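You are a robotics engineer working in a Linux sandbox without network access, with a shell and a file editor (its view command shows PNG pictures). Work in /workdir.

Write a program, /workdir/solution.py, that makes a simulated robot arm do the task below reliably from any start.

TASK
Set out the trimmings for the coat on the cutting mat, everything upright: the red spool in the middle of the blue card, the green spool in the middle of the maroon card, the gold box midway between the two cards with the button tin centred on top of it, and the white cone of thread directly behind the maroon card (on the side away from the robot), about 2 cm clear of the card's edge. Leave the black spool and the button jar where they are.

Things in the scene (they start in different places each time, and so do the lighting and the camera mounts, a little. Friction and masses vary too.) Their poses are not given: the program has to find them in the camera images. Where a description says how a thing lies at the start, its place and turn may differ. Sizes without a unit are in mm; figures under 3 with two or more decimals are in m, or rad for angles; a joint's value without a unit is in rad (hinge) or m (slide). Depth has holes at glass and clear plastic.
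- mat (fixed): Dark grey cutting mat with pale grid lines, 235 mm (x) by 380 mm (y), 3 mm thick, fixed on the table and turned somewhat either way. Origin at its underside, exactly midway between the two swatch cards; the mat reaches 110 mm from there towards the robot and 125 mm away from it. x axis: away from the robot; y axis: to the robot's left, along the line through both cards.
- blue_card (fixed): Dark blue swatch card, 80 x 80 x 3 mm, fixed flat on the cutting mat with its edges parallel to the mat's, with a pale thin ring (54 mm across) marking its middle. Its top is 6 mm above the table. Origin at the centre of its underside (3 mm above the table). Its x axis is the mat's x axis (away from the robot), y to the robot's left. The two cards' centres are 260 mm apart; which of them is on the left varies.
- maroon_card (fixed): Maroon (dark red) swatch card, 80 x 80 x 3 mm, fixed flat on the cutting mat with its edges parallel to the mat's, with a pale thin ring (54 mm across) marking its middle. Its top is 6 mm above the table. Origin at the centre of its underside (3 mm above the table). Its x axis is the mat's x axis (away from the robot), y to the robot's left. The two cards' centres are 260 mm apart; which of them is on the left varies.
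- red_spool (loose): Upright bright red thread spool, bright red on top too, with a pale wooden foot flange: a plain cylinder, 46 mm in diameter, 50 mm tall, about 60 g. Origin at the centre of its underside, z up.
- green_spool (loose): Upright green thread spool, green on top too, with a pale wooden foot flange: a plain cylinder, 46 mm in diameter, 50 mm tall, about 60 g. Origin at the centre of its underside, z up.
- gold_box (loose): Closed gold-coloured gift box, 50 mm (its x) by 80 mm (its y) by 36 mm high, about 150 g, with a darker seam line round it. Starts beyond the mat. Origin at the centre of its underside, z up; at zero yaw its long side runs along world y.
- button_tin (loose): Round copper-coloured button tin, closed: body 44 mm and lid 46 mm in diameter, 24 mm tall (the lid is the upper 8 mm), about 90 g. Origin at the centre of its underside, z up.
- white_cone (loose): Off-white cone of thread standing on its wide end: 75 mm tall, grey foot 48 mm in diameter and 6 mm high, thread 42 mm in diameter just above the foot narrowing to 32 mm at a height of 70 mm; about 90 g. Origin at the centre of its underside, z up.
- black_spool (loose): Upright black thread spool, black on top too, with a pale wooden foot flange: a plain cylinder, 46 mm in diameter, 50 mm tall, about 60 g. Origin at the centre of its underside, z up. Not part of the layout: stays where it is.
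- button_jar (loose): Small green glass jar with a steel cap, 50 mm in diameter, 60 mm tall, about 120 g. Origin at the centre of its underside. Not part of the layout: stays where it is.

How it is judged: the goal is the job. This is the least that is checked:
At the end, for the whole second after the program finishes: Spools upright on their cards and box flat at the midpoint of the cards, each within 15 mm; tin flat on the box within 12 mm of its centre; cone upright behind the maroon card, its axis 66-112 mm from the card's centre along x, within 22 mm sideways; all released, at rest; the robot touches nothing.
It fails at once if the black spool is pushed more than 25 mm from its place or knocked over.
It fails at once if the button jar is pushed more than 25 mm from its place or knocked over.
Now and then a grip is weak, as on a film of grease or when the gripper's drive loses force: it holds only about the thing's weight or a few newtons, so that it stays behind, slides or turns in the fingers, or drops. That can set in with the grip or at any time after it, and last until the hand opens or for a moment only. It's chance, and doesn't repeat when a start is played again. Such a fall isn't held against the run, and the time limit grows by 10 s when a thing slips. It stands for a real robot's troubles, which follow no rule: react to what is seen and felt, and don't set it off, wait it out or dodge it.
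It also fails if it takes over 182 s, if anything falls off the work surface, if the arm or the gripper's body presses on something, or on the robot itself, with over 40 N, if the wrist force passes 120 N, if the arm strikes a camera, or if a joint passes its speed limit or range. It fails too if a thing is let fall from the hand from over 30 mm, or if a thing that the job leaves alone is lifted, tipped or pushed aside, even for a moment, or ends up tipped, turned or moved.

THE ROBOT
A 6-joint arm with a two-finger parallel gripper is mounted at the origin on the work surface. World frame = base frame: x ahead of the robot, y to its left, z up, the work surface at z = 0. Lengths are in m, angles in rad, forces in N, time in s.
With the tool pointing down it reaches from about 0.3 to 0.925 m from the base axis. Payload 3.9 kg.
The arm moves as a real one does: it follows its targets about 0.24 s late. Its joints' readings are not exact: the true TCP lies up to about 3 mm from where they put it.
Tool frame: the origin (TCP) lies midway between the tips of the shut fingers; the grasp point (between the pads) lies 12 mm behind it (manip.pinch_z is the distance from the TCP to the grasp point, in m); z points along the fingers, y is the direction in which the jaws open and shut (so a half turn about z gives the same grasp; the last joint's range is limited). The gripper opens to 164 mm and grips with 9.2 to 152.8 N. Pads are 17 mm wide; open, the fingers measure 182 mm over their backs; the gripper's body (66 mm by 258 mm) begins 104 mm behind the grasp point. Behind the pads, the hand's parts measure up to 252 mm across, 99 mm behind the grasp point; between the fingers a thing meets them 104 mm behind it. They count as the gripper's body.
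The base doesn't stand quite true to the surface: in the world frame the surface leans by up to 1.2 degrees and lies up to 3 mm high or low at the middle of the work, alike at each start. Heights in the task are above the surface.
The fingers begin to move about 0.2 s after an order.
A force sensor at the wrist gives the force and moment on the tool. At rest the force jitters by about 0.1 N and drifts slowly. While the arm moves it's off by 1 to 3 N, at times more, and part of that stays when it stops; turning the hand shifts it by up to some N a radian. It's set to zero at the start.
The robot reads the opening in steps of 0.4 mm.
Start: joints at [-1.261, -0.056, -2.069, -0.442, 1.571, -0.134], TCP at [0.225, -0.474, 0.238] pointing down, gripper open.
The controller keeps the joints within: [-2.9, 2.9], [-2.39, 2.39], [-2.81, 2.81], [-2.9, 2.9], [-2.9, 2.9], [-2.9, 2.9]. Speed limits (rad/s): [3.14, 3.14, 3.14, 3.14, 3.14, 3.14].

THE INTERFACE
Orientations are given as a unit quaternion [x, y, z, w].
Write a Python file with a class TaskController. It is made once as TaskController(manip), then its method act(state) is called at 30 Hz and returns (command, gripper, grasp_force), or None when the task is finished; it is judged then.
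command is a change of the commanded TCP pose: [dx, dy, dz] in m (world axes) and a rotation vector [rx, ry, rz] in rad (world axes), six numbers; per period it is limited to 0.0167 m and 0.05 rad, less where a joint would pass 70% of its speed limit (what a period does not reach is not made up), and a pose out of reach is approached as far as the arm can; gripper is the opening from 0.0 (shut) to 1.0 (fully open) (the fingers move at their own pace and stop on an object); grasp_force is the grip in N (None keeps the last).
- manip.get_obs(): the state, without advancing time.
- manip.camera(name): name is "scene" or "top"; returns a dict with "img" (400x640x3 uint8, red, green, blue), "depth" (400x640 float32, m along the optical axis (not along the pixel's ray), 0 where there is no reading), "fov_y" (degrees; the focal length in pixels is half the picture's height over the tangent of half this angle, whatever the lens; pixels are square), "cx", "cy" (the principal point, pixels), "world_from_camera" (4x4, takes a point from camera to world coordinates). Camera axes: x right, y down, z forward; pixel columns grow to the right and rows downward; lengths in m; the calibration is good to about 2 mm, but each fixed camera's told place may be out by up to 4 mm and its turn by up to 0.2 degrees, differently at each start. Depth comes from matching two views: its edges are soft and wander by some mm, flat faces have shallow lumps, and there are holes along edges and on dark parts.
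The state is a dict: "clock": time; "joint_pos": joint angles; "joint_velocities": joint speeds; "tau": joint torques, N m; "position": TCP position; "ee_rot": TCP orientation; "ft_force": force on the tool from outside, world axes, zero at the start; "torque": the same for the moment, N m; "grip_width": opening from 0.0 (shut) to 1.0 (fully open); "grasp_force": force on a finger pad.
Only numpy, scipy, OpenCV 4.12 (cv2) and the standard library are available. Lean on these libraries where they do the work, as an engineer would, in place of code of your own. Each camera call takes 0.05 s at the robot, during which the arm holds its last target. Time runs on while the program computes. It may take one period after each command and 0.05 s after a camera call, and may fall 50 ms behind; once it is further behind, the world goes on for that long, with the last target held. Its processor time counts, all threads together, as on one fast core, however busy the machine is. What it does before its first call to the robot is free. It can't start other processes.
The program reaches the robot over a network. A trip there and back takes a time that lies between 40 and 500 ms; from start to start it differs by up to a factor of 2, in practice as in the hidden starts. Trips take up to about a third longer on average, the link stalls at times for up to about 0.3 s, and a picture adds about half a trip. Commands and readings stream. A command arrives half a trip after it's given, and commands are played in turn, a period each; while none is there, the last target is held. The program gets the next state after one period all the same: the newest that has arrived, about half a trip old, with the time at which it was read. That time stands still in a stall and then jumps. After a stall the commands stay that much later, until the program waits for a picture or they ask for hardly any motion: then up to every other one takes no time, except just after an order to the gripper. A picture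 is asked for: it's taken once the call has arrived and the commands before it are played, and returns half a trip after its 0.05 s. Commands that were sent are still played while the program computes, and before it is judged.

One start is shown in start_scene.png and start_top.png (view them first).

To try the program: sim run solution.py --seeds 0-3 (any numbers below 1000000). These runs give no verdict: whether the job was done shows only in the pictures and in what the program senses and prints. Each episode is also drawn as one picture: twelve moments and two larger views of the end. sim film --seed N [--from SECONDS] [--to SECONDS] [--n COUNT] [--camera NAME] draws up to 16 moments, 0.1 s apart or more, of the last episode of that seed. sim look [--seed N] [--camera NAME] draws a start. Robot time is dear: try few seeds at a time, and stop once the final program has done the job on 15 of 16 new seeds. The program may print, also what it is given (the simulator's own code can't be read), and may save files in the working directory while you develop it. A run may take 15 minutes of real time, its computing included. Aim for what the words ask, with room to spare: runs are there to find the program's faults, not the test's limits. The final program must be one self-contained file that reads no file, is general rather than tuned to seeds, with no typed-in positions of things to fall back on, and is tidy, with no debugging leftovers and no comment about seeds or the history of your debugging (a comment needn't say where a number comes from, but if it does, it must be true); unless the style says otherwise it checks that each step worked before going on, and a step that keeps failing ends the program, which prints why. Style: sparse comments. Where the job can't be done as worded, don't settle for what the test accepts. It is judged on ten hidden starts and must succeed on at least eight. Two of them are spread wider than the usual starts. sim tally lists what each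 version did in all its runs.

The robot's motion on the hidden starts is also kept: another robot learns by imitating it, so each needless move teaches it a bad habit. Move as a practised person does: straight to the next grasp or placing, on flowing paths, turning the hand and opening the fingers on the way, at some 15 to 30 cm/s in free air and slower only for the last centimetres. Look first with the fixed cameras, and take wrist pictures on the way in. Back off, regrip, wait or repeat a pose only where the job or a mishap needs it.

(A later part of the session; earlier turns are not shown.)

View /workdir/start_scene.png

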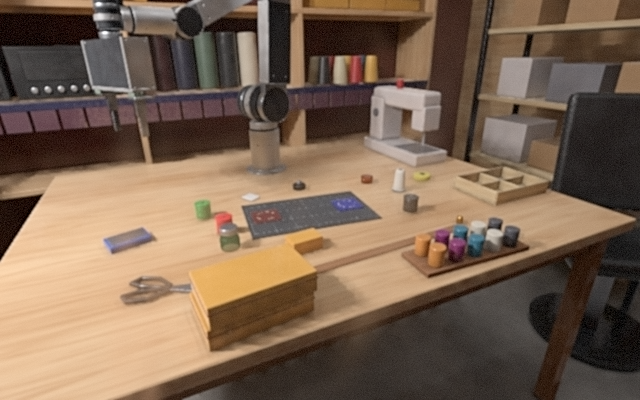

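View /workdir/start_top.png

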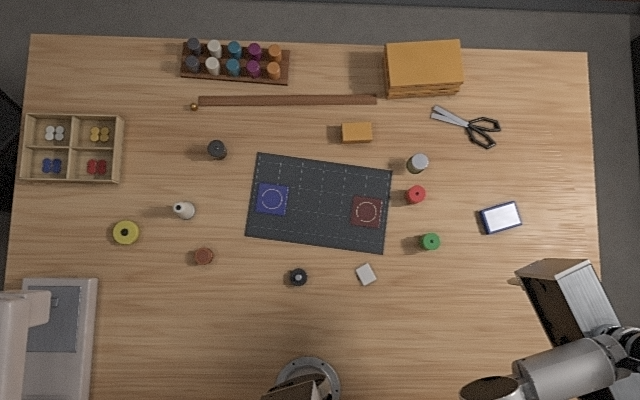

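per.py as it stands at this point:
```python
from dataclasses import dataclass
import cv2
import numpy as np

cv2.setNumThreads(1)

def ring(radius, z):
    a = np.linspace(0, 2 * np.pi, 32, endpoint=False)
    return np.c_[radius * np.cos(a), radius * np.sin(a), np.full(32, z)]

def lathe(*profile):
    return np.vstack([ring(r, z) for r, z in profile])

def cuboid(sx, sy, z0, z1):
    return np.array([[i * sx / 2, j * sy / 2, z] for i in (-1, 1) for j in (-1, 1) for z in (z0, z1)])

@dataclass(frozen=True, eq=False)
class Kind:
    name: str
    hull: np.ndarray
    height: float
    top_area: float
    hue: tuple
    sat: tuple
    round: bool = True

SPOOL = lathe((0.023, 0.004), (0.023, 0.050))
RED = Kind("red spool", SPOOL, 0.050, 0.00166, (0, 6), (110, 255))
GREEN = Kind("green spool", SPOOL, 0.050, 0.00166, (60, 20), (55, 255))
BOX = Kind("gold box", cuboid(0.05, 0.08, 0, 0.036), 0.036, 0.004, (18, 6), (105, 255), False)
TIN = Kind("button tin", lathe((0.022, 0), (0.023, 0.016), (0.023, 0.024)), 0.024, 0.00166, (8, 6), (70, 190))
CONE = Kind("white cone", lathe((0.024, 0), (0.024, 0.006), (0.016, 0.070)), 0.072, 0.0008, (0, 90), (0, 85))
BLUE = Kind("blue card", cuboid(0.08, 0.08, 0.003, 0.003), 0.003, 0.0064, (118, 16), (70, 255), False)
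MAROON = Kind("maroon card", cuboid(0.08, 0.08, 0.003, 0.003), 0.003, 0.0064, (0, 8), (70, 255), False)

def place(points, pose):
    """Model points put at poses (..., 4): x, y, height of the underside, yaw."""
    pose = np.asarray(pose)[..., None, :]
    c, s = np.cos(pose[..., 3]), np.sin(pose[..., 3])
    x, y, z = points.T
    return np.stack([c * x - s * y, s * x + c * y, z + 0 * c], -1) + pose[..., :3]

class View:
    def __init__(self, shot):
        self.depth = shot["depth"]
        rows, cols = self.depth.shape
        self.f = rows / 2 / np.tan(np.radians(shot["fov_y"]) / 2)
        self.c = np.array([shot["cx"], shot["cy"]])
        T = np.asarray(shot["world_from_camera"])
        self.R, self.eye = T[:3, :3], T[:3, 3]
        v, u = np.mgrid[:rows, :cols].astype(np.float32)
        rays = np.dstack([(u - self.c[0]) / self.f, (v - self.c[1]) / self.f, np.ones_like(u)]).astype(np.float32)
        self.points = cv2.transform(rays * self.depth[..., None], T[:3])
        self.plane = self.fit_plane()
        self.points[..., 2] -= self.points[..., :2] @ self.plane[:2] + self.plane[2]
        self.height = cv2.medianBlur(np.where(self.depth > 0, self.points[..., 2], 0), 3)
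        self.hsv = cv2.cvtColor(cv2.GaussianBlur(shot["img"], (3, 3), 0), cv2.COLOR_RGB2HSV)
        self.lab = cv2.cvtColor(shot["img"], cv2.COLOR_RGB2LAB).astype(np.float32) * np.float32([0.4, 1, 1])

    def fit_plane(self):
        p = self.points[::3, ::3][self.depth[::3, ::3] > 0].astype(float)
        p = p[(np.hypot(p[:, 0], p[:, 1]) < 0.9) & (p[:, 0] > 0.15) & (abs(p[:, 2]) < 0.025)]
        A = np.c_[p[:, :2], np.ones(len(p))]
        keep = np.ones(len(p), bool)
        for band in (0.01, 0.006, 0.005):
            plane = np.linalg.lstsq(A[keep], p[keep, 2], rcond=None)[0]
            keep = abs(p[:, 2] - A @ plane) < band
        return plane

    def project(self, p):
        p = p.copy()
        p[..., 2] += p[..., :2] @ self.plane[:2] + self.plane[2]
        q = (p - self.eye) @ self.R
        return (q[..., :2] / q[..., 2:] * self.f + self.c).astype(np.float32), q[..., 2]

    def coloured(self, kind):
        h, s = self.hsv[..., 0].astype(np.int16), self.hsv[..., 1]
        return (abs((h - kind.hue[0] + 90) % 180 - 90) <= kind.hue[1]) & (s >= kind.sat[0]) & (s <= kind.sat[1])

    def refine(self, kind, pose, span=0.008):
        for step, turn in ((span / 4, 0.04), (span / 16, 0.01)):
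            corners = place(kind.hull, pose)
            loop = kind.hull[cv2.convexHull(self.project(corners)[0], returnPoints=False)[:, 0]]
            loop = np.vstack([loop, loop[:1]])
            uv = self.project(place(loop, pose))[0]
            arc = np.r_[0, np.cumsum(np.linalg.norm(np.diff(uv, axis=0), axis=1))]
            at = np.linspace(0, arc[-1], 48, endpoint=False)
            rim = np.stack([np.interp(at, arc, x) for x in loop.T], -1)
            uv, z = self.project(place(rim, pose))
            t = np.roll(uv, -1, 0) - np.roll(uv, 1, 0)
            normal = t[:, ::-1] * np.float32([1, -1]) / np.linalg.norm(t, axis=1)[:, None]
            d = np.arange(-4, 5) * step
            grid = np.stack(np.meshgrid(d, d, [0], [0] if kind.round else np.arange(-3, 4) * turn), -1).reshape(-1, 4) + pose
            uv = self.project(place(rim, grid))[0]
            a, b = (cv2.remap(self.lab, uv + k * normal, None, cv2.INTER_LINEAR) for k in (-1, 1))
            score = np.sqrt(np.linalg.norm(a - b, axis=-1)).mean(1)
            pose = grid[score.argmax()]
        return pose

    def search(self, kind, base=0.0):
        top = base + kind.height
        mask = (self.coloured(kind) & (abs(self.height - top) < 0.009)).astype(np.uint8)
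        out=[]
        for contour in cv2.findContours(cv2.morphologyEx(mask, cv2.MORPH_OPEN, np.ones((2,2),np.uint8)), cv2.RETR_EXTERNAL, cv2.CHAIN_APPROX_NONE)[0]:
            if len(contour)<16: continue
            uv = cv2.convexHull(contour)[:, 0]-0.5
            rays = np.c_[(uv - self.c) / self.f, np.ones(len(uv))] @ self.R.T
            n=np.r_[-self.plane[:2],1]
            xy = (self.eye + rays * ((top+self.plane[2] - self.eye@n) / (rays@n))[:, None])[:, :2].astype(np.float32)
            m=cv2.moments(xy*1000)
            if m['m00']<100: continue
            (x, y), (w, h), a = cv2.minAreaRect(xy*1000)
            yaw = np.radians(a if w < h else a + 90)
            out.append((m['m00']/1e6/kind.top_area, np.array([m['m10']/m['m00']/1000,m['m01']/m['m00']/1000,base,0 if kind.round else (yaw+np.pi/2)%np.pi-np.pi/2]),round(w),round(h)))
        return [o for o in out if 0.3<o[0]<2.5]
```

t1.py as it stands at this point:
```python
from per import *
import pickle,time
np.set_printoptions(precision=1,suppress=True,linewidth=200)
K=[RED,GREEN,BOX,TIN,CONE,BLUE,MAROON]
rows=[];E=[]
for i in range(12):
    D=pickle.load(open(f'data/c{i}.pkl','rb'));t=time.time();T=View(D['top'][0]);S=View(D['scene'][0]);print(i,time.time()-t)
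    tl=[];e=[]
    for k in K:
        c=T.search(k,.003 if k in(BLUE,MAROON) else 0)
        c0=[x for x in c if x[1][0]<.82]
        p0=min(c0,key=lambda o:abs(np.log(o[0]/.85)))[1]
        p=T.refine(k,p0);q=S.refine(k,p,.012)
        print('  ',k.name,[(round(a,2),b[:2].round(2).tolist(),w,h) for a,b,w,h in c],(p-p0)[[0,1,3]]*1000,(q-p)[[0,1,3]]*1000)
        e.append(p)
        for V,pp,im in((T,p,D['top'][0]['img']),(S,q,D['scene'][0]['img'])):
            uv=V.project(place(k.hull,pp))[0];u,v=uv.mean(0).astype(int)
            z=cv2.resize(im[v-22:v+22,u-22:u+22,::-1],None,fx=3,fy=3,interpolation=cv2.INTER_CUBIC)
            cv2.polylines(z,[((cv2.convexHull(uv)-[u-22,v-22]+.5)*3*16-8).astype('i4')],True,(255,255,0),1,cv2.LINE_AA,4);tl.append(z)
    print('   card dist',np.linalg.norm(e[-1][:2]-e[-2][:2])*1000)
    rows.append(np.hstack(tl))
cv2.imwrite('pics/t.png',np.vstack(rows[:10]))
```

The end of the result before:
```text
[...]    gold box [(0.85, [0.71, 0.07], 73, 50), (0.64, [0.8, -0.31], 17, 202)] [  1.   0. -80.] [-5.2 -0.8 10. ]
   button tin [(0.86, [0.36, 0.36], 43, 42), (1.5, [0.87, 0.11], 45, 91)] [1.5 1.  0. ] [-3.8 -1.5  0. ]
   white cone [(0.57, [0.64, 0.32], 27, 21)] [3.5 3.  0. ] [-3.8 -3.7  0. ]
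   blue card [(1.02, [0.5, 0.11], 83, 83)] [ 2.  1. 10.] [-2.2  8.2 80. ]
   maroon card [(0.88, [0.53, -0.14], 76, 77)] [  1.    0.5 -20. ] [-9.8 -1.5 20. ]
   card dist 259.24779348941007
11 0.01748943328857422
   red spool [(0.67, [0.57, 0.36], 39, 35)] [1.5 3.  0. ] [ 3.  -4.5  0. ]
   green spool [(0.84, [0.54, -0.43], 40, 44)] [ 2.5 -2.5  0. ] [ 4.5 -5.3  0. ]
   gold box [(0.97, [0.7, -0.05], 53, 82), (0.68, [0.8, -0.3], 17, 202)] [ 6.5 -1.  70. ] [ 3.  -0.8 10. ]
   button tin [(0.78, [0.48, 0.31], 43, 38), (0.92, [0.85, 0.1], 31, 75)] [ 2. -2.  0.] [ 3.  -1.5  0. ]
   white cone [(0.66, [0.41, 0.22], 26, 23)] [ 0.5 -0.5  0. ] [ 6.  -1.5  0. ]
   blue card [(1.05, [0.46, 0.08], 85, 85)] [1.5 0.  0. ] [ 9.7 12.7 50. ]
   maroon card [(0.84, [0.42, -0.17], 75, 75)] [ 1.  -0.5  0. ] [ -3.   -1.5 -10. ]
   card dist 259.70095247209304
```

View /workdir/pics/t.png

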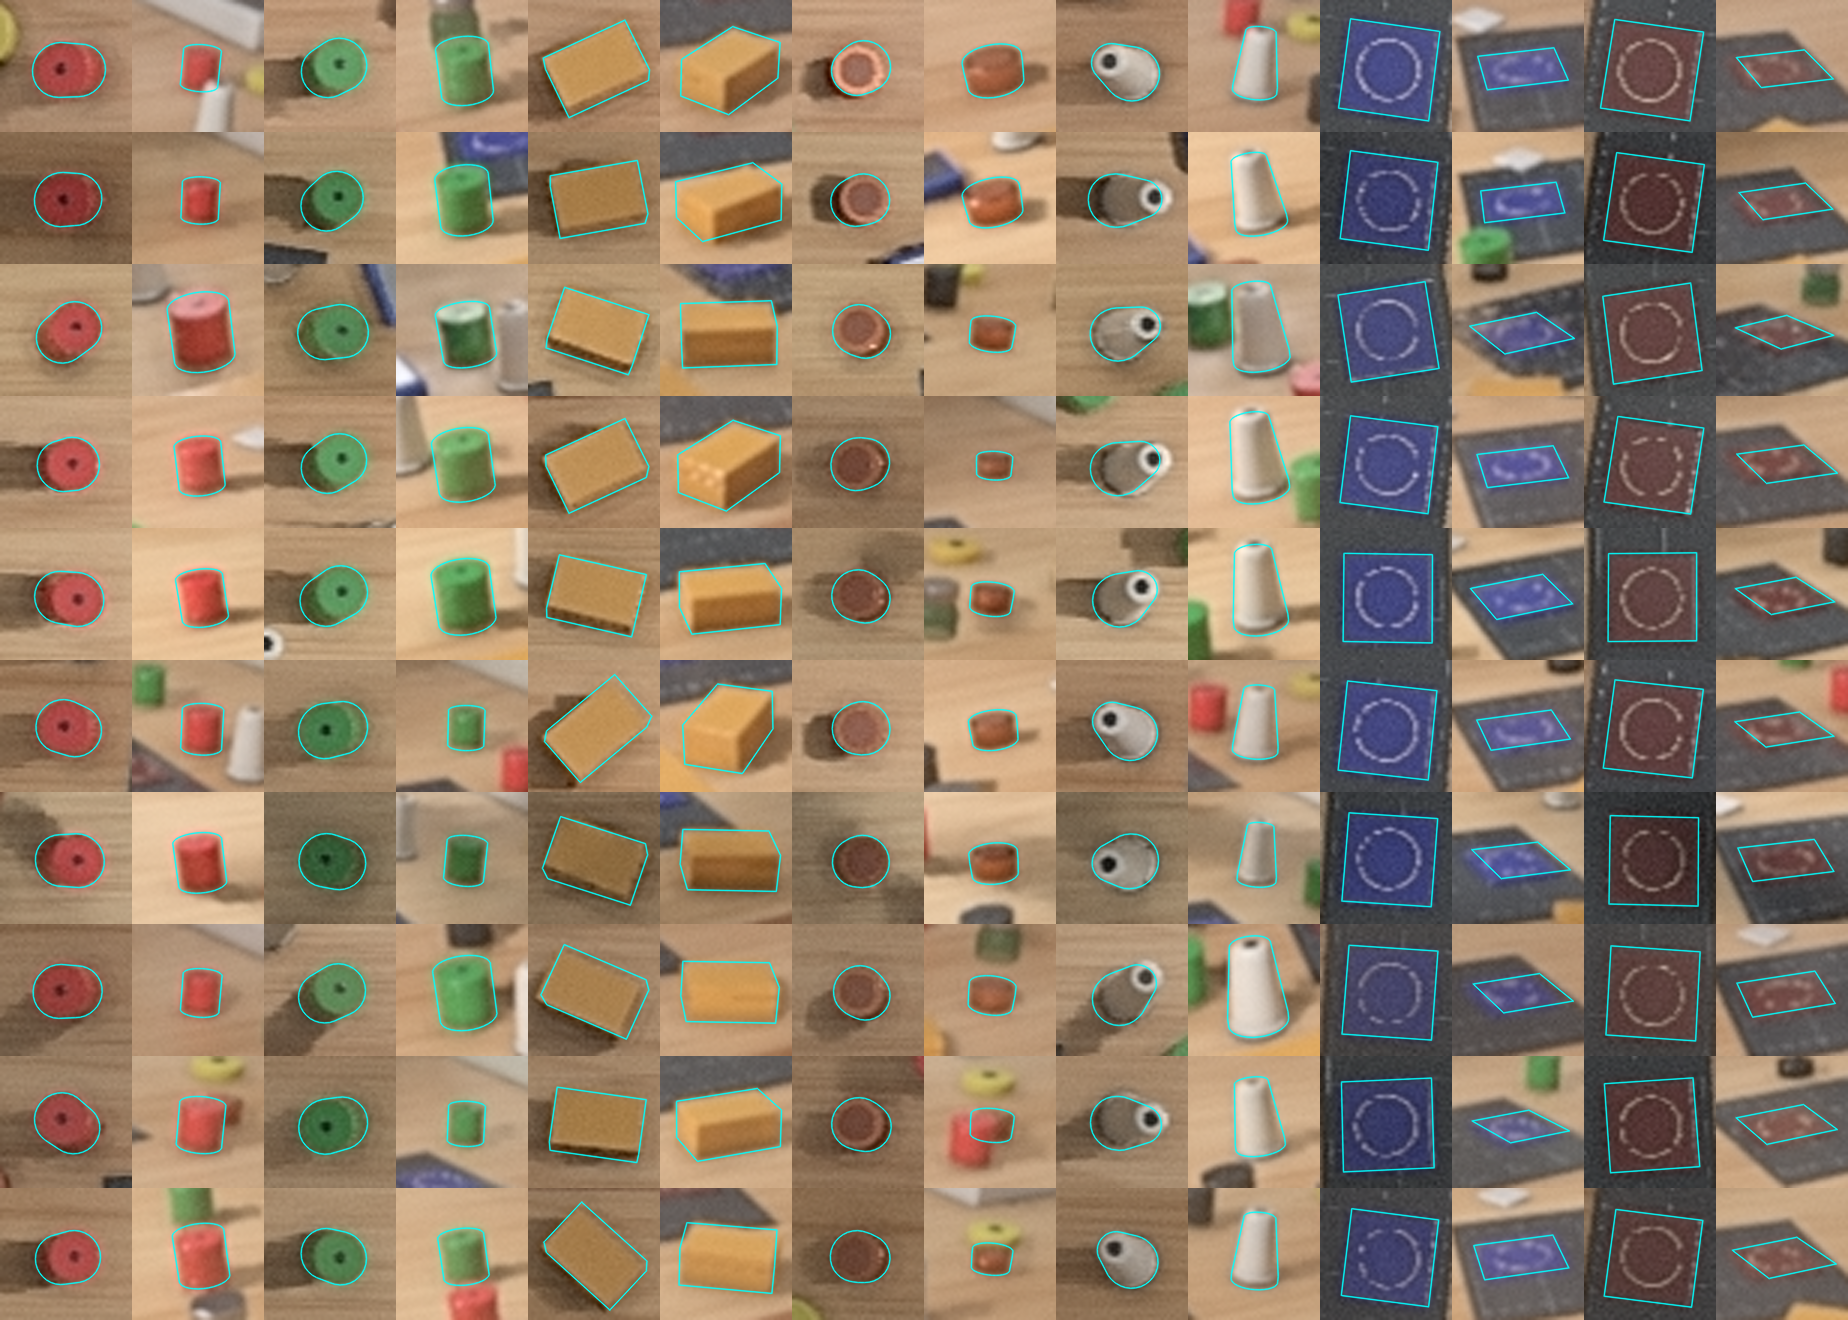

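```bash
cd /workdir; cat > t2.py <<'E'
from per import *
import pickle,time
tl=[]
for i in range(12):
    D=pickle.load(open(f'data/c{i}.pkl','rb'));T=View(D['top'][0]);S=View(D['scene'][0])
    g=np.linspace(.13,-.13,390);X,Y=np.meshgrid(g,g,indexing='ij')
    uv=T.project(np.dstack([X,Y,0*X+.01]))[0]
    z=cv2.remap(D['top'][0]['img'][...,::-1],uv,None,cv2.INTER_CUBIC)
    cv2.circle(z,(195,195),150,(255,255,0),1)
    tl.append(z)
cv2.imwrite('pics/t.png',np.vstack([np.hstack(tl[i:i+4]) for i in(0,4,8)]))
E
python3 t2.py
```

View /workdir/pics/t.png

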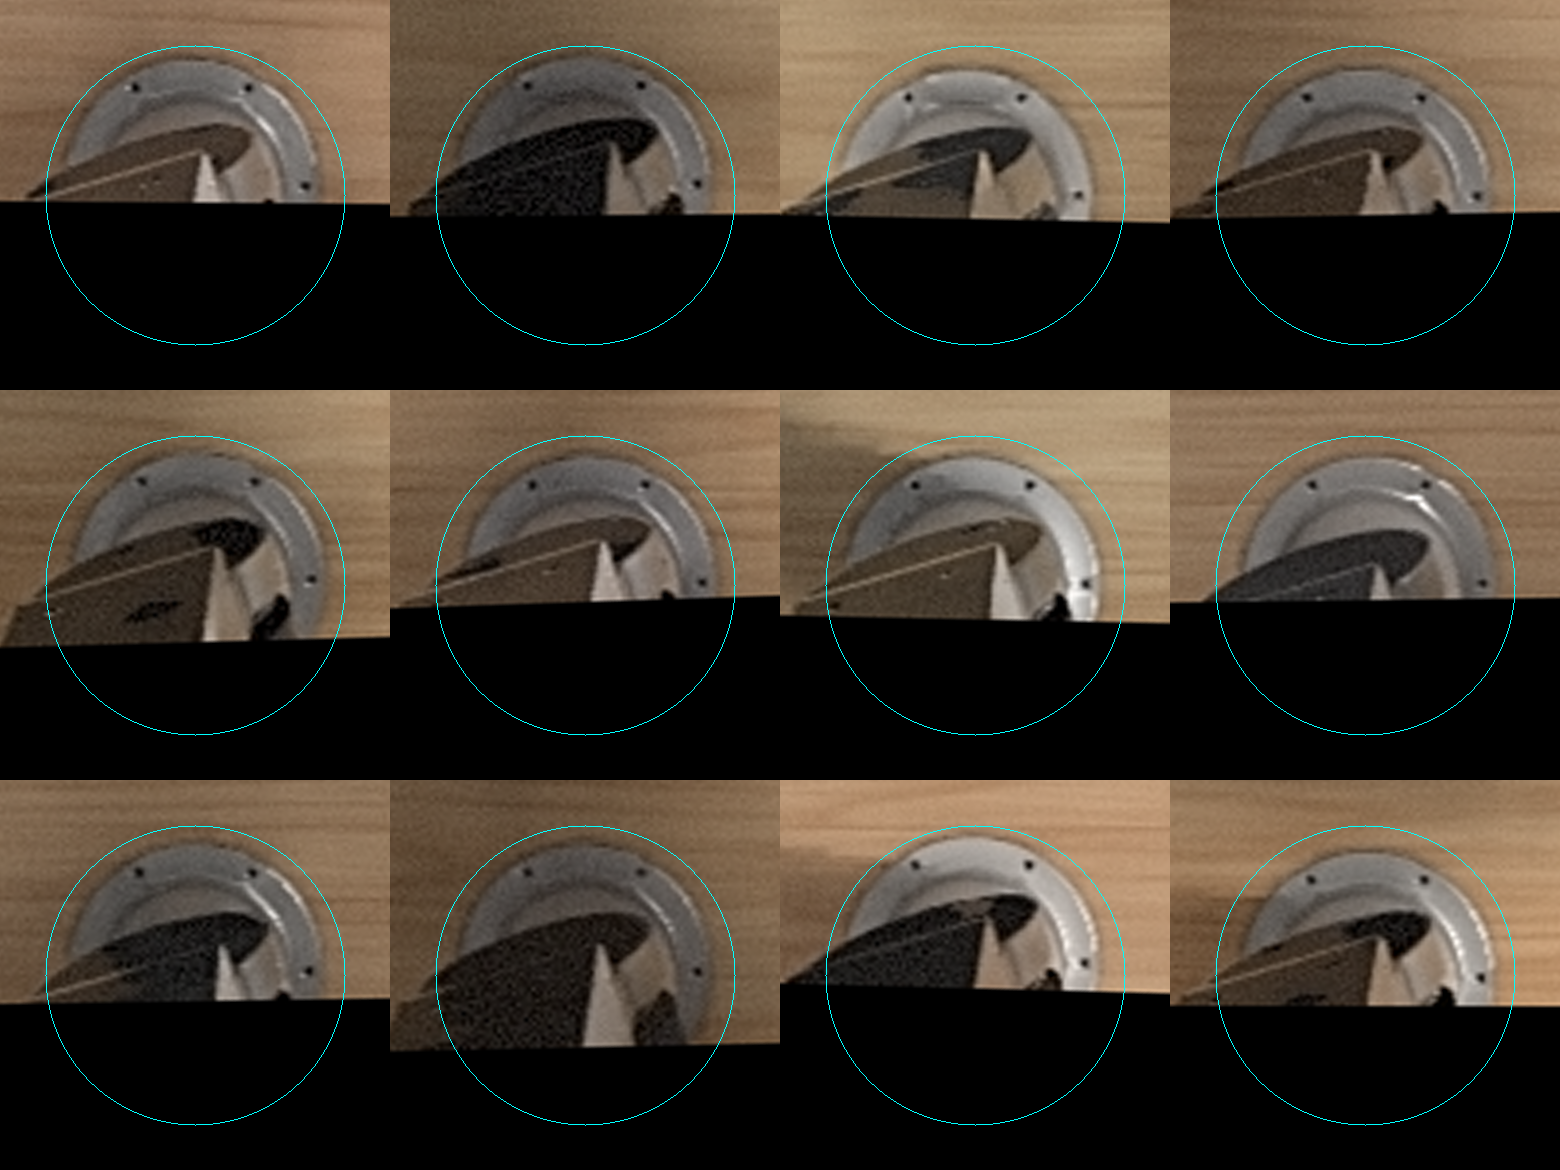

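```bash
cd /workdir; python3 - <<'E'
s=open('per.py').read()
s=s.replace('''self.lab = cv2.cvtColor(shot["img"], cv2.COLOR_RGB2LAB).astype(np.float32) * np.float32([0.4, 1, 1])''','''self.lab = cv2.transform(np.log(shot["img"] + np.float32(12)), np.array([[1,-1,0],[0.5,0.5,-1],[.04,.08,.02]]))''')
s=s.replace("(0.016, 0.070))","(0.016, 0.070), (0.014, 0.075))").replace("[:, 0]-0.5","[:, 0]-1.0")
s=s.replace("score = np.sqrt(np.linalg.norm(a - b, axis=-1)).mean(1)","score = np.sqrt(np.linalg.norm(a - b, axis=-1)+.05).mean(1)")
open('per.py','w').write(s)
s=open('t1.py').read()
s=s.replace("[(round(a,2),b[:2].round(2).tolist(),w,h) for a,b,w,h in c],","")
open('t1.py','w').write(s)
E
python3 t1.py
cat > t3.py <<'E'
from per import *
import pickle
np.set_printoptions(precision=1,suppress=True,linewidth=200)
for i in range(12):
    D=pickle.load(open(f'data/c{i}.pkl','rb'));T=View(D['top'][0]);S=View(D['scene'][0])
    a=np.radians(np.linspace(-85,60,40));u=np.c_[np.cos(a),np.sin(a),0*a]
    d=np.arange(-.014,.0141,.0005);G=np.stack(np.meshgrid(d,d,[.008]),-1).reshape(-1,1,3)
    res=[]
    for r in np.arange(.080,.092,.001):
        A,B=(cv2.remap(T.lab,T.project(G+u*(r+k))[0],None,1) for k in(-.003,.003))
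        sc=(B-A)[...,1].mean(1);res.append((sc.max(),r,G[sc.argmax(),0,:2]*1000))
    b=max(res,key=lambda x:x[0])
    g=cv2.cvtColor(D['top'][0]['img'],cv2.COLOR_RGB2GRAY).astype('f4');g=np.log(g+10);g=cv2.GaussianBlur(g,(0,0),1.5)-cv2.GaussianBlur(g,(0,0),.6)
    a=np.radians([30,-30,-90]);u=np.c_[np.cos(a),np.sin(a),0*a];r2=[]
    for r in np.arange(.072,.08,.0005):
        sc=cv2.remap(g,T.project(G+u*r)[0],None,cv2.INTER_CUBIC).mean(1);r2.append((sc.max(),r,G[sc.argmax(),0,:2]*1000))
    b2=max(r2,key=lambda x:x[0])
    # column in scene depth
    P=S.points[(S.depth>0)&(S.height>.04)&(S.height<.13)&(np.hypot(S.points[...,0],S.points[...,1])<.09)]
    from scipy.optimize import least_squares
    c=least_squares(lambda c:np.hypot(P[:,0]-c[0],P[:,1]-c[1])-.056,[0,0],loss='cauchy',f_scale=.003).x
    print(i,round(b[0],2),round(b[1],3),b[2],res[5][2],'bolts',round(b2[0],2),round(b2[1],4),b2[2],'col',c*1000,'plane',T.plane*1000)
E
python3 t3.py
```

View /workdir/pics/t.png

```text
0 0.024821043014526367
   red spool [-1.5  4.   0. ] [-6.8  0.   0. ]
   green spool [ 2.  -3.5  0. ] [-12.   -2.3   0. ]
   gold box [  4.5   4.  -40. ] [-7.5 -7.5 90. ]
   button tin [-0.5 -3.5  0. ] [-4.5  0.   0. ]
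   white cone [-1. -1.  0.] [-13.5   3.7   0. ]
   blue card [-0.5  2.   0. ] [  0.7  -5.3 -20. ]
   maroon card [-0.5  3.5 10. ] [  0.   -8.3 -70. ]
   card dist 260.18063001754956
1 0.02048945426940918
   red spool [-1.5  3.   0. ] [-1.5 -6.   0. ]
   green spool [ 0.5 -2.   0. ] [-8.2  3.   0. ]
   gold box [  0.   3. -40.] [ -5.2  -1.5 120. ]
   button tin [ 0.5 -3.   0. ] [-7.5  0.   0. ]
   white cone [ 2. -8.  0.] [-14.2   2.3   0. ]
   blue card [ -1.5   2.  -10. ] [  4.5  -6.8 -70. ]
   maroon card [-0.5  2.   0. ] [  4.5  -7.5 -50. ]
   card dist 259.20725321938073
2 0.014384031295776367
   red spool [ 1. -3.  0.] [-3.8 -6.7  0. ]
   green spool [ 0. -4.  0.] [ 0. -9.  0.]
   gold box [ 4.  3. 10.] [ -1.5  -6.  -50. ]
   button tin [0.  0.5 0. ] [ 3.  -6.7  0. ]
   white cone [-2.  -6.5  0. ] [-6.7 -9.   0. ]
   blue card [2.  0.5 0. ] [   9.  -12. -110.]
   maroon card [ 3.   1.5 20. ] [ 15.  -11.3 -70. ]
   card dist 260.77872370434034
3 0.013760089874267578
   red spool [-1. -5.  0.] [ 0.  -1.5  0. ]
   green spool [ 2. -2.  0.] [-1.5 -0.7  0. ]
   gold box [  4.   -2.5 -20. ] [-6.   8.2 90. ]
   button tin [-1.   0.5  0. ] [-1.5  0.   0. ]
   white cone [ 2.  -6.5  0. ] [-9.   2.3  0. ]
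   blue card [ 2.5  2.  10. ] [  3.7  -3.  -20. ]
   maroon card [  0.   1. -30.] [  5.2  -6.  -50. ]
   card dist 259.4688672574298
4 0.018396615982055664
   red spool [ 0.  -1.5  0. ] [ 0.7 -2.3  0. ]
   green spool [ 1.5 -1.5  0. ] [-3.  -1.5  0. ]
   gold box [ 0.5  1.5 90. ] [-6.  -2.2 50. ]
   button tin [0.  0.5 0. ] [0.  0.7 0. ]
   white cone [ 2.5 -6.   0. ] [-9.  3.  0.]
   blue card [ 1.5  3.  10. ] [  6.7  -3.8 -20. ]
   maroon card [  4.5   5.  -10. ] [  5.3  -4.5 -30. ]
   card dist 259.34109593039466
5 0.015938282012939453
   red spool [0.  4.5 0. ] [ 5.2 -2.2  0. ]
   green spool [-1.5  2.   0. ] [2.3 0.7 0. ]
   gold box [ -1.    1.5 -90. ] [  3.8   0.8 100. ]
   button tin [-1.   0.5  0. ] [1.5 1.5 0. ]
   white cone [3. 0. 0.] [-1.5  4.5  0. ]
   blue card [-1.   2.5  0. ] [ 12.7  -4.5 -50. ]
   maroon card [ 0.5  1.5 10. ] [ 12.7  -9.8 -20. ]
   card dist 258.4711969885341
6 0.015233755111694336
   red spool [ 1.  -0.5  0. ] [ 4.5 -5.3  0. ]
   green spool [ 1.5 -0.5  0. ] [ 0.7 -6.   0. ]
   gold box [-4. -4. 60.] [  8.2   0.8 -50. ]
   button tin [ 1. -1.  0.] [ 5.3 -6.   0. ]
   white cone [-0.5  2.5  0. ] [-7.5  0.7  0. ]
   blue card [ 2.   2.5 10. ] [ 9.7 -8.3 10. ]
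   maroon card [ 2.5  0.5 30. ] [  8.3  -4.5 -10. ]
   card dist 261.9124391855806
7 0.014337539672851562
   red spool [0. 1. 0.] [10.5 -5.3  0. ]
   green spool [ 0. -4.  0.] [ 3.  -0.7  0. ]
   gold box [4. 0. 0.] [ 8.2  0.8 60. ]
   button tin [1.5 2.  0. ] [ 6.  -1.5  0. ]
   white cone [ 3.5 -6.5  0. ] [-0.8  2.3  0. ]
   blue card [  0.5   2.5 -30. ] [ 12.7  -3.8 -30. ]
   maroon card [ -1.5   1.  -10. ] [ 12.7  -2.3 -20. ]
   card dist 261.2434321850863
8 0.015859127044677734
   red spool [1. 5. 0.] [ 7.5 -1.5  0. ]
   green spool [2.5 1.5 0. ] [ 9.7 -6.   0. ]
   gold box [  4.5  -1.5 -30. ] [ 0.   2.3 60. ]
   button tin [ 0.5 -0.5  0. ] [ 9.8 -7.5  0. ]
   white cone [ 0.5 -5.5  0. ] [-1.5  3.7  0. ]
   blue card [-1.5  2.5 10. ] [  15.    -8.3 -130. ]
   maroon card [-1.   1.5  0. ] [  15.    -4.5 -100. ]
   card dist 260.9527476136264
9 0.014110803604125977
   red spool [ 0.  -0.5  0. ] [-6.7  3.7  0. ]
   green spool [ 1. -4.  0.] [3.  0.7 0. ]
   gold box [ 3.5  4.5 40. ] [-2.2  2.3 60. ]
   button tin [-0.5  1.   0. ] [-1.5  6.   0. ]
   white cone [1.5 3.  0. ] [-7.5  8.3  0. ]
   blue card [0.5 1.  0. ] [  4.5   0.8 -20. ]
   maroon card [  1.    1.5 -40. ] [  6.   -3.8 -20. ]
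   card dist 260.5614858018022
10 0.013986349105834961
   red spool [ 0.5 -2.5  0. ] [-4.5 -5.3  0. ]
   green spool [2. 3. 0.] [-9.  -5.3  0. ]
   gold box [   4.   -3. -100.] [-13.5   1.5 110. ]
   button tin [0.5 0.5 0. ] [-6.  -1.5  0. ]
   white cone [2. 1. 0.] [-14.2   7.5   0. ]
   blue card [ 0.  2. 20.] [  0.   -5.3 -60. ]
   maroon card [ 0.5 -0.5 50. ] [  0.8  -3.  -60. ]
   card dist 261.39732306214194
11 0.014148235321044922
   red spool [0. 2. 0.] [ 1.5 -5.3  0. ]
   green spool [ 1. -4.  0.] [ 0.  -6.7  0. ]
   gold box [ 7.5  4.  20. ] [-1.5 -6.7 90. ]
   button tin [ 1. -3.  0.] [0. 0. 0.]
   white cone [-1.  2.  0.] [-11.3   5.3   0. ]
   blue card [ 2.   2.5 20. ] [ 7.5 -6.8  0. ]
   maroon card [ 0.   2.5 10. ] [  8.3  -6.8 -40. ]
   card dist 259.47357363958844
0 0.18 0.086 [4. 2.] [5.  1.5] bolts 0.84 0.076 [5. 2.] col [-3.3  1.5] plane [-7.9  0.2  5.2]
1 0.19 0.084 [ 8.  -0.5] [ 7.  -0.5] bolts 0.78 0.076 [7.  0.5] col [1.3 0.6] plane [-5.2 -1.2  6.7]
2 0.18 0.084 [-0.5  6. ] [-1.5  6.5] bolts 0.65 0.076 [-1.   6.5] col [ 2.2 -1.8] plane [-8.8  2.8  4.4]
3 0.17 0.085 [-2.  0.] [-2.  0.] bolts 0.68 0.076 [-1.5  0.5] col [-5.  -3.3] plane [-8.1 -1.4  2.6]
4 0.18 0.085 [ 2.5 -3.5] [ 2.5 -3.5] bolts 0.54 0.076 [ 3.  -2.5] col [-1.9 -4.2] plane [-7.5 -2.9  8.4]
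5 0.19 0.084 [ 2.  -3.5] [ 0.5 -3.5] bolts 0.71 0.0755 [ 1. -3.] col [2.4 2.5] plane [-6.2 -1.4  4.8]
6 0.17 0.087 [-2.5  2. ] [0.  1.5] bolts 0.79 0.076 [0.  1.5] col [ 3.2 -5.6] plane [-7.9 -0.4  2.6]
7 0.17 0.083 [ 2.5 -4. ] [ 0. -4.] bolts 0.6 0.076 [ 0.5 -3. ] col [ 6.4 -1.6] plane [-6.4 -4.5  5.1]
8 0.18 0.083 [ 4.  -2.5] [ 2.  -1.5] bolts 0.79 0.076 [ 2. -1.] col [ 9.6 -1.3] plane [-8.4 -0.3  5.5]
9 0.18 0.084 [ 3.  -0.5] [2. 0.] bolts 0.54 0.076 [2.  0.5] col [-3.4  0.5] plane [-8.2  1.1  3.7]
10 0.18 0.086 [5.5 2. ] [6.5 1.5] bolts 0.73 0.0755 [7.  1.5] col [-0.8  0.6] plane [-6.8 -1.3  7.3]
11 0.19 0.086 [-5.  -2.5] [-3.5 -2.5] bolts 0.7 0.076 [-3. -2.] col [-5.3 -7.3] plane [-9.9 -1.9  6.8]
```

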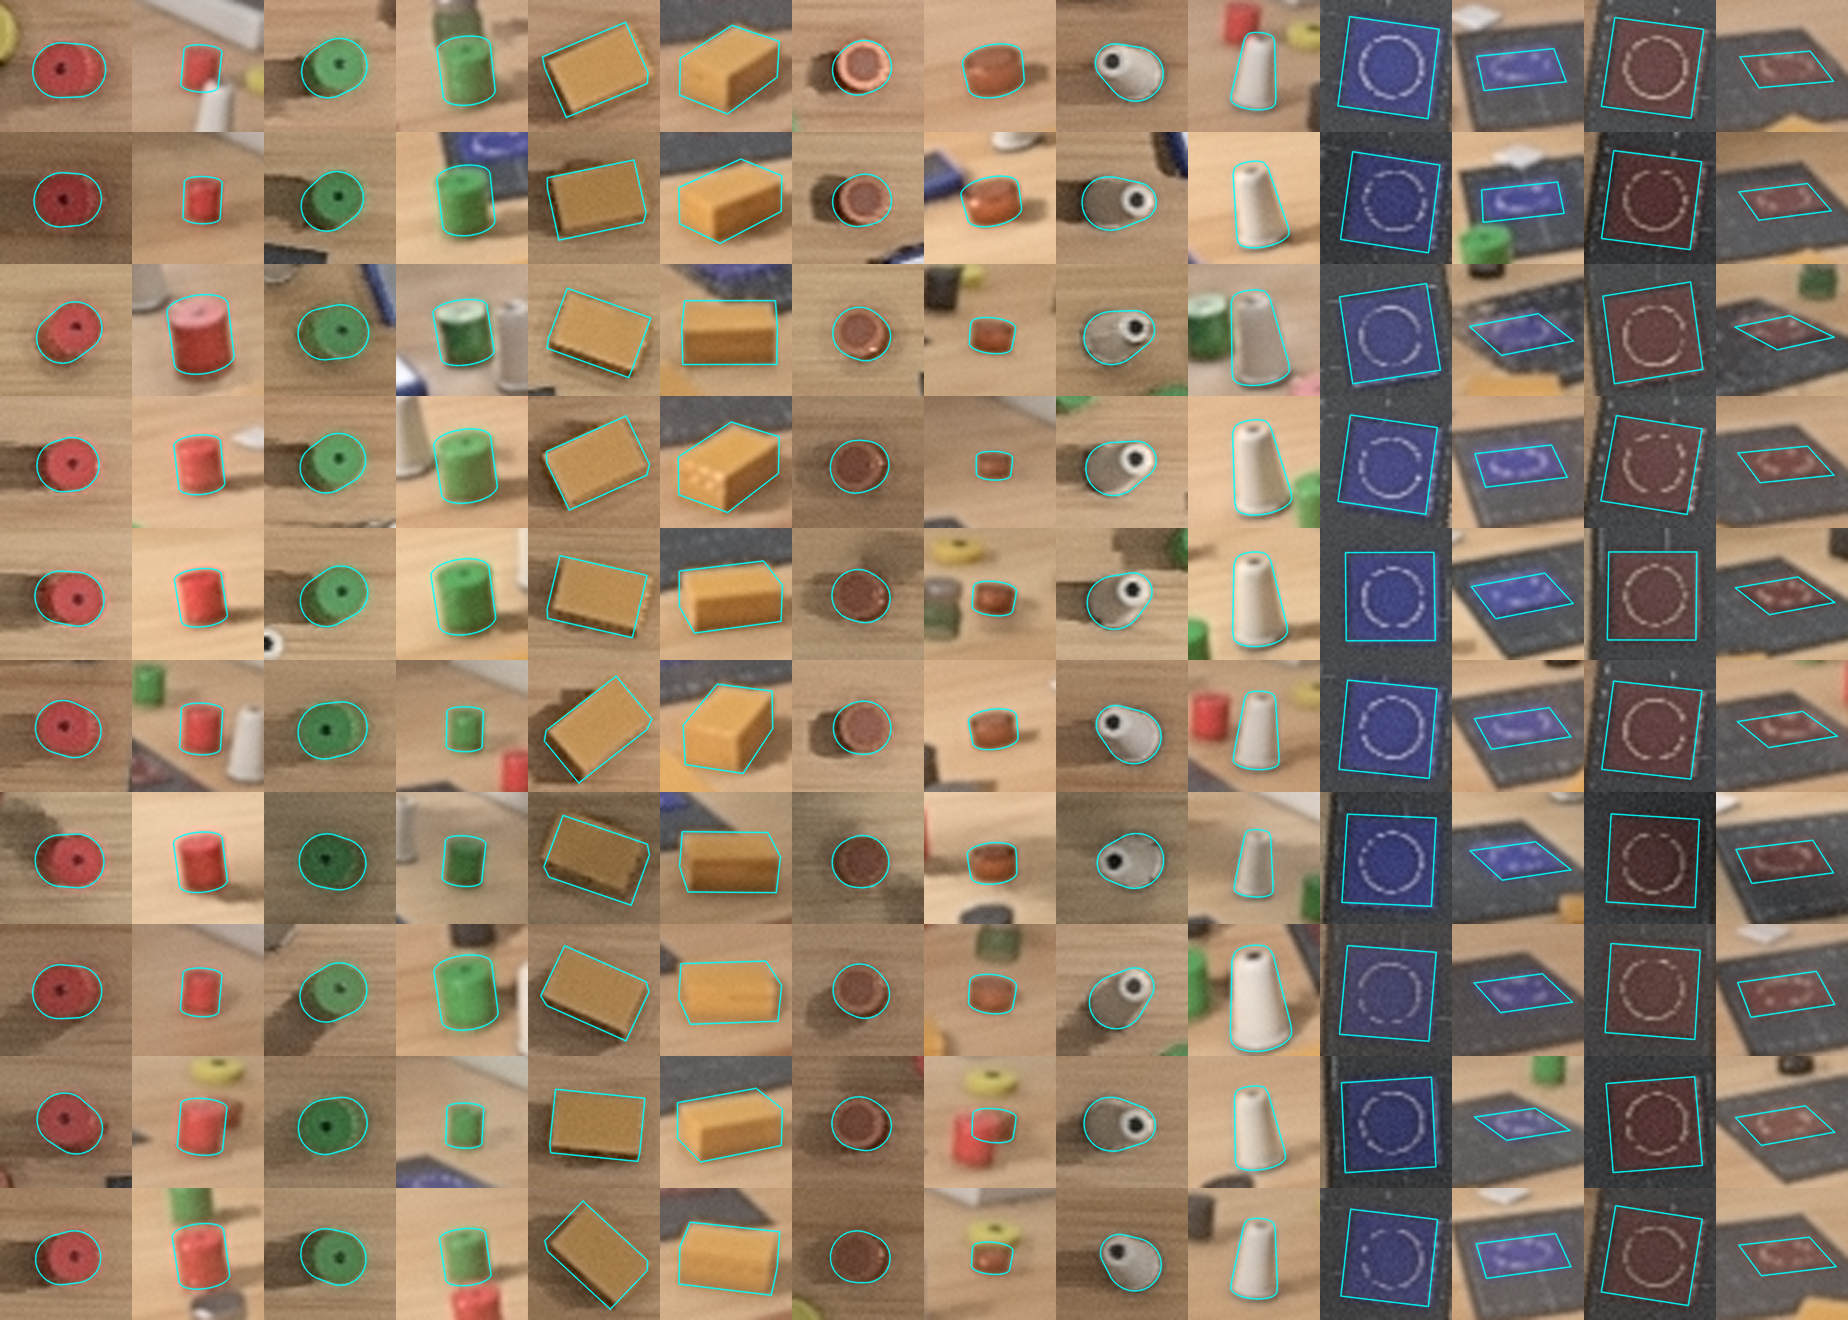

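```bash
cd /workdir; cat > t4.py <<'E'
from per import *
import pickle
np.set_printoptions(precision=1,suppress=True,linewidth=200)
R={}
for i in range(12):
  D=pickle.load(open(f'data/c{i}.pkl','rb'))
  for c in D['top'][:1]:
    T=View(c)
    g=cv2.cvtColor(c['img'],cv2.COLOR_RGB2GRAY).astype('f4');g=np.log(g+10);g=cv2.GaussianBlur(g,(0,0),2)-cv2.GaussianBlur(g,(0,0),.7)
    d=np.arange(-.01,.0101,.0005);G=np.stack(np.meshgrid(d,d,[0]),-1).reshape(-1,1,3)
    cards=[]
    for k in(RED,GREEN,CONE,BLUE,MAROON,TIN,BOX):
        card=k in(BLUE,MAROON)
        p0=min([x for x in T.search(k,.003*card) if x[1][0]<.82],key=lambda o:abs(np.log(o[0]/.85)))[1]
        P=T.points;m=(np.hypot(P[...,0]-p0[0],P[...,1]-p0[1])<(.06 if k is BOX else .04))&(T.height>k.height-.010)&(T.depth>0)
        cen=P[m].mean(0)
        if card: pts=ring(.027,.006)+[*p0[:2],0];sg=-1
        elif k is TIN: pts=ring(.0195,.024)+[*p0[:2],0];sg=-1
        else: pts=np.array([[*p0[:2],.075 if k is CONE else .05]]);sg=1
        sc=sg*cv2.remap(g,T.project(G+pts)[0],None,cv2.INTER_CUBIC).mean(1);q=p0[:2]+G[sc.argmax(),0,:2]
        if card: cards.append(q)
        if k is BOX:
            w,v=np.linalg.eigh(np.cov(P[m][:,:2].T));yaw=np.arctan(v[1,0]/v[0,0]);T.lab=cv2.cvtColor(c['img'],cv2.COLOR_RGB2LAB).astype('f4')*np.float32([.4,1,1]);r=T.refine(k,np.r_[cen[:2],0,yaw]);q=r[:2];sc=np.array([np.degrees(r[3]-yaw)])
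        R.setdefault(k.name,[]).append(np.r_[(cen[:2]-q)*1000,(p0[:2]-q)*1000,sc.max()*10,q[1]*10])
    print(np.linalg.norm(cards[0]-cards[1]))
for k,v in R.items():print(k);print(np.array(v).T)
E
python3 t4.py
```

```text
0.2601070548365414
0.2600145832860174
0.25929233591843104
0.2593979871364044
0.2597993274065211
0.2593855879549265
0.2604157450917398
0.2601471480797129
0.2603687063728662
0.26001062625269694
0.2593217376186936
0.26017802774679394
red spool
[[  1.6   1.5  -1.2   0.4  -4.2  -0.6  -7.   -1.6  -0.3  -0.2  -0.4   0.2]
 [ -3.2  -1.5   3.4   4.7 -20.3  -2.6  -7.6  -0.4  -3.2   0.4   3.1  -1.3]
 [  1.5   1.5  -1.5   0.5   0.5  -0.5  -1.5  -1.5  -1.    0.   -0.5  -0.5]
 [ -4.   -1.5   4.    5.    2.   -3.    0.5  -1.   -3.5   0.5   3.5  -2. ]
 [  4.6   5.2   4.3   3.8   4.2   4.4   3.9   3.8   3.6   3.3   3.9   4. ]
 [  4.    3.3  -3.5  -2.3  -3.6   2.9  -3.6   3.5   3.1  -3.2  -3.9   3.6]]
green spool
[[-2.8 -0.4 -0.7 -2.2 -1.   0.  -3.3  0.6 -2.5  0.6 -1.4 -1.7]
 [ 2.5  2.5  4.6  0.8  1.5 -0.9  0.5  2.7 -0.3  4.  -1.8  5. ]
 [-3.  -1.  -1.  -2.5 -1.5  0.  -3.   0.  -2.   0.5 -2.  -2. ]
 [ 2.5  3.   4.5  1.5  2.  -1.5  0.   3.5 -1.   4.  -3.   5.5]
 [ 4.1  5.5  4.1  4.9  4.9  6.1  5.   3.5  5.8  3.9  5.5  4.1]
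 [-2.9 -2.5 -4.2 -3.4 -3.5  3.3  3.2 -3.5  3.3 -3.1  4.  -4.4]]
white cone
[[ 3.1 -4.6  0.9 -2.5 -4.9 -2.2 -0.4 -4.  -0.8 -2.1 -2.6 -0.7]
 [ 0.5  5.   6.4  3.4  3.6  0.7 -1.   4.3  3.8 -4.   0.3 -2.4]
 [ 3.  -5.   1.  -2.  -5.  -2.5 -0.5 -4.5 -0.5 -2.  -3.  -0.5]
 [ 1.   6.   6.   4.   4.   0.  -1.   4.5  4.  -4.   0.  -2.5]
 [ 5.8  6.5  7.9  7.   8.4  7.7  8.8  4.9  7.3  6.6  7.9 10.3]
 [ 3.1 -4.1 -3.8 -3.8 -2.8  2.9  2.9 -3.  -3.7  2.4  3.2  2.2]]
blue card
[[-0.  -0.5  0.3 -0.3 -0.6 -0.7 -0.2 -0.2 -0.7 -0.1 -0.6 -0.2]
 [ 0.4  2.1  0.   0.5 -0.1  1.  -0.6 -1.5  0.2  1.3  0.  -0. ]
 [ 0.   0.   0.5  0.  -0.5 -0.5  0.   0.  -0.5  0.  -0.5  0. ]
 [ 0.5  2.  -0.   0.5 -0.   1.  -0.5 -1.5  0.5  1.5 -0.  -0. ]
 [ 2.1  1.9  1.7  1.8  2.   2.1  2.2  1.4  2.1  1.4  2.2  2. ]
 [-1.4 -1.8  0.  -1.  -1.2 -0.8  1.4  0.9  2.1 -1.8  1.1  0.9]]
maroon card
[[ 0.5  0.3 -0.6 -1.4 -5.  -1.3 -0.6 -0.7  0.1 -0.1 -0.4  0. ]
 [-0.8  1.   0.4  1.8 -2.6  0.9 -0.1 -1.1  0.9  1.2  0.7  1.3]
 [ 0.5  0.5 -0.5 -1.  -5.  -1.  -0.5 -0.5  0.   0.   0.   0. ]
 [-1.   1.   0.5  2.  -2.5  1.  -0.  -1.   1.   1.5  0.5  1. ]
 [ 2.   2.1  1.7  1.4  1.8  1.8  2.1  1.6  1.9  1.7  2.1  1.8]
 [ 1.2  0.8  2.6  1.6  1.4  1.7 -1.2 -1.7 -0.5  0.8 -1.4 -1.7]]
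button tin
[[-1.  -0.6 -0.5 -0.6 -1.1  0.8 -7.2 -2.  -0.  -0.1 -1.3 -1.1]
 [ 1.8  1.1  0.5 -0.8  1.3  1.4  6.4 -1.4 -0.2 -0.4 -0.7  2.8]
 [-1.  -0.5 -1.  -0.5 -1.5  0.5 -7.  -2.5  0.   0.  -1.5 -1.5]
 [ 2.   2.  -0.5 -1.5  0.5  1.5  6.5 -2.  -0.5 -1.  -1.   2.5]
 [ 2.   1.2  0.5  0.5  0.3  0.4  0.2  0.6  1.   0.2  0.1  0.4]
 [-3.9 -4.4  3.8  3.6  4.1 -2.7 -2.8  2.9  3.9  4.3  3.6  3.1]]
gold box
[[ -8.5   0.5  -8.   -5.    2.   -5.5  -9.   -8.5 -10.   -5.    0.   -4.5]
 [  0.    0.5   3.    1.5   3.    4.    3.5   3.    1.5   3.    1.5   2. ]
 [ -8.9  -0.2  -8.2  -6.    1.7  -5.6  -8.1  -9.3 -10.4  -5.3   0.9  -5. ]
 [ -0.2   1.6   2.7   1.1   3.3   4.    3.4   2.6   2.2   2.9   1.3   2. ]
 [-28.6 -51.6 -28.6  34.4 -11.5 -34.4  34.4 -11.5  85.9  34.4 -68.8 -51.6]
 [  0.1  -0.2  -0.9  -0.4  -0.2  -1.    1.2   1.2  -0.    0.3   0.7  -0.5]]
```

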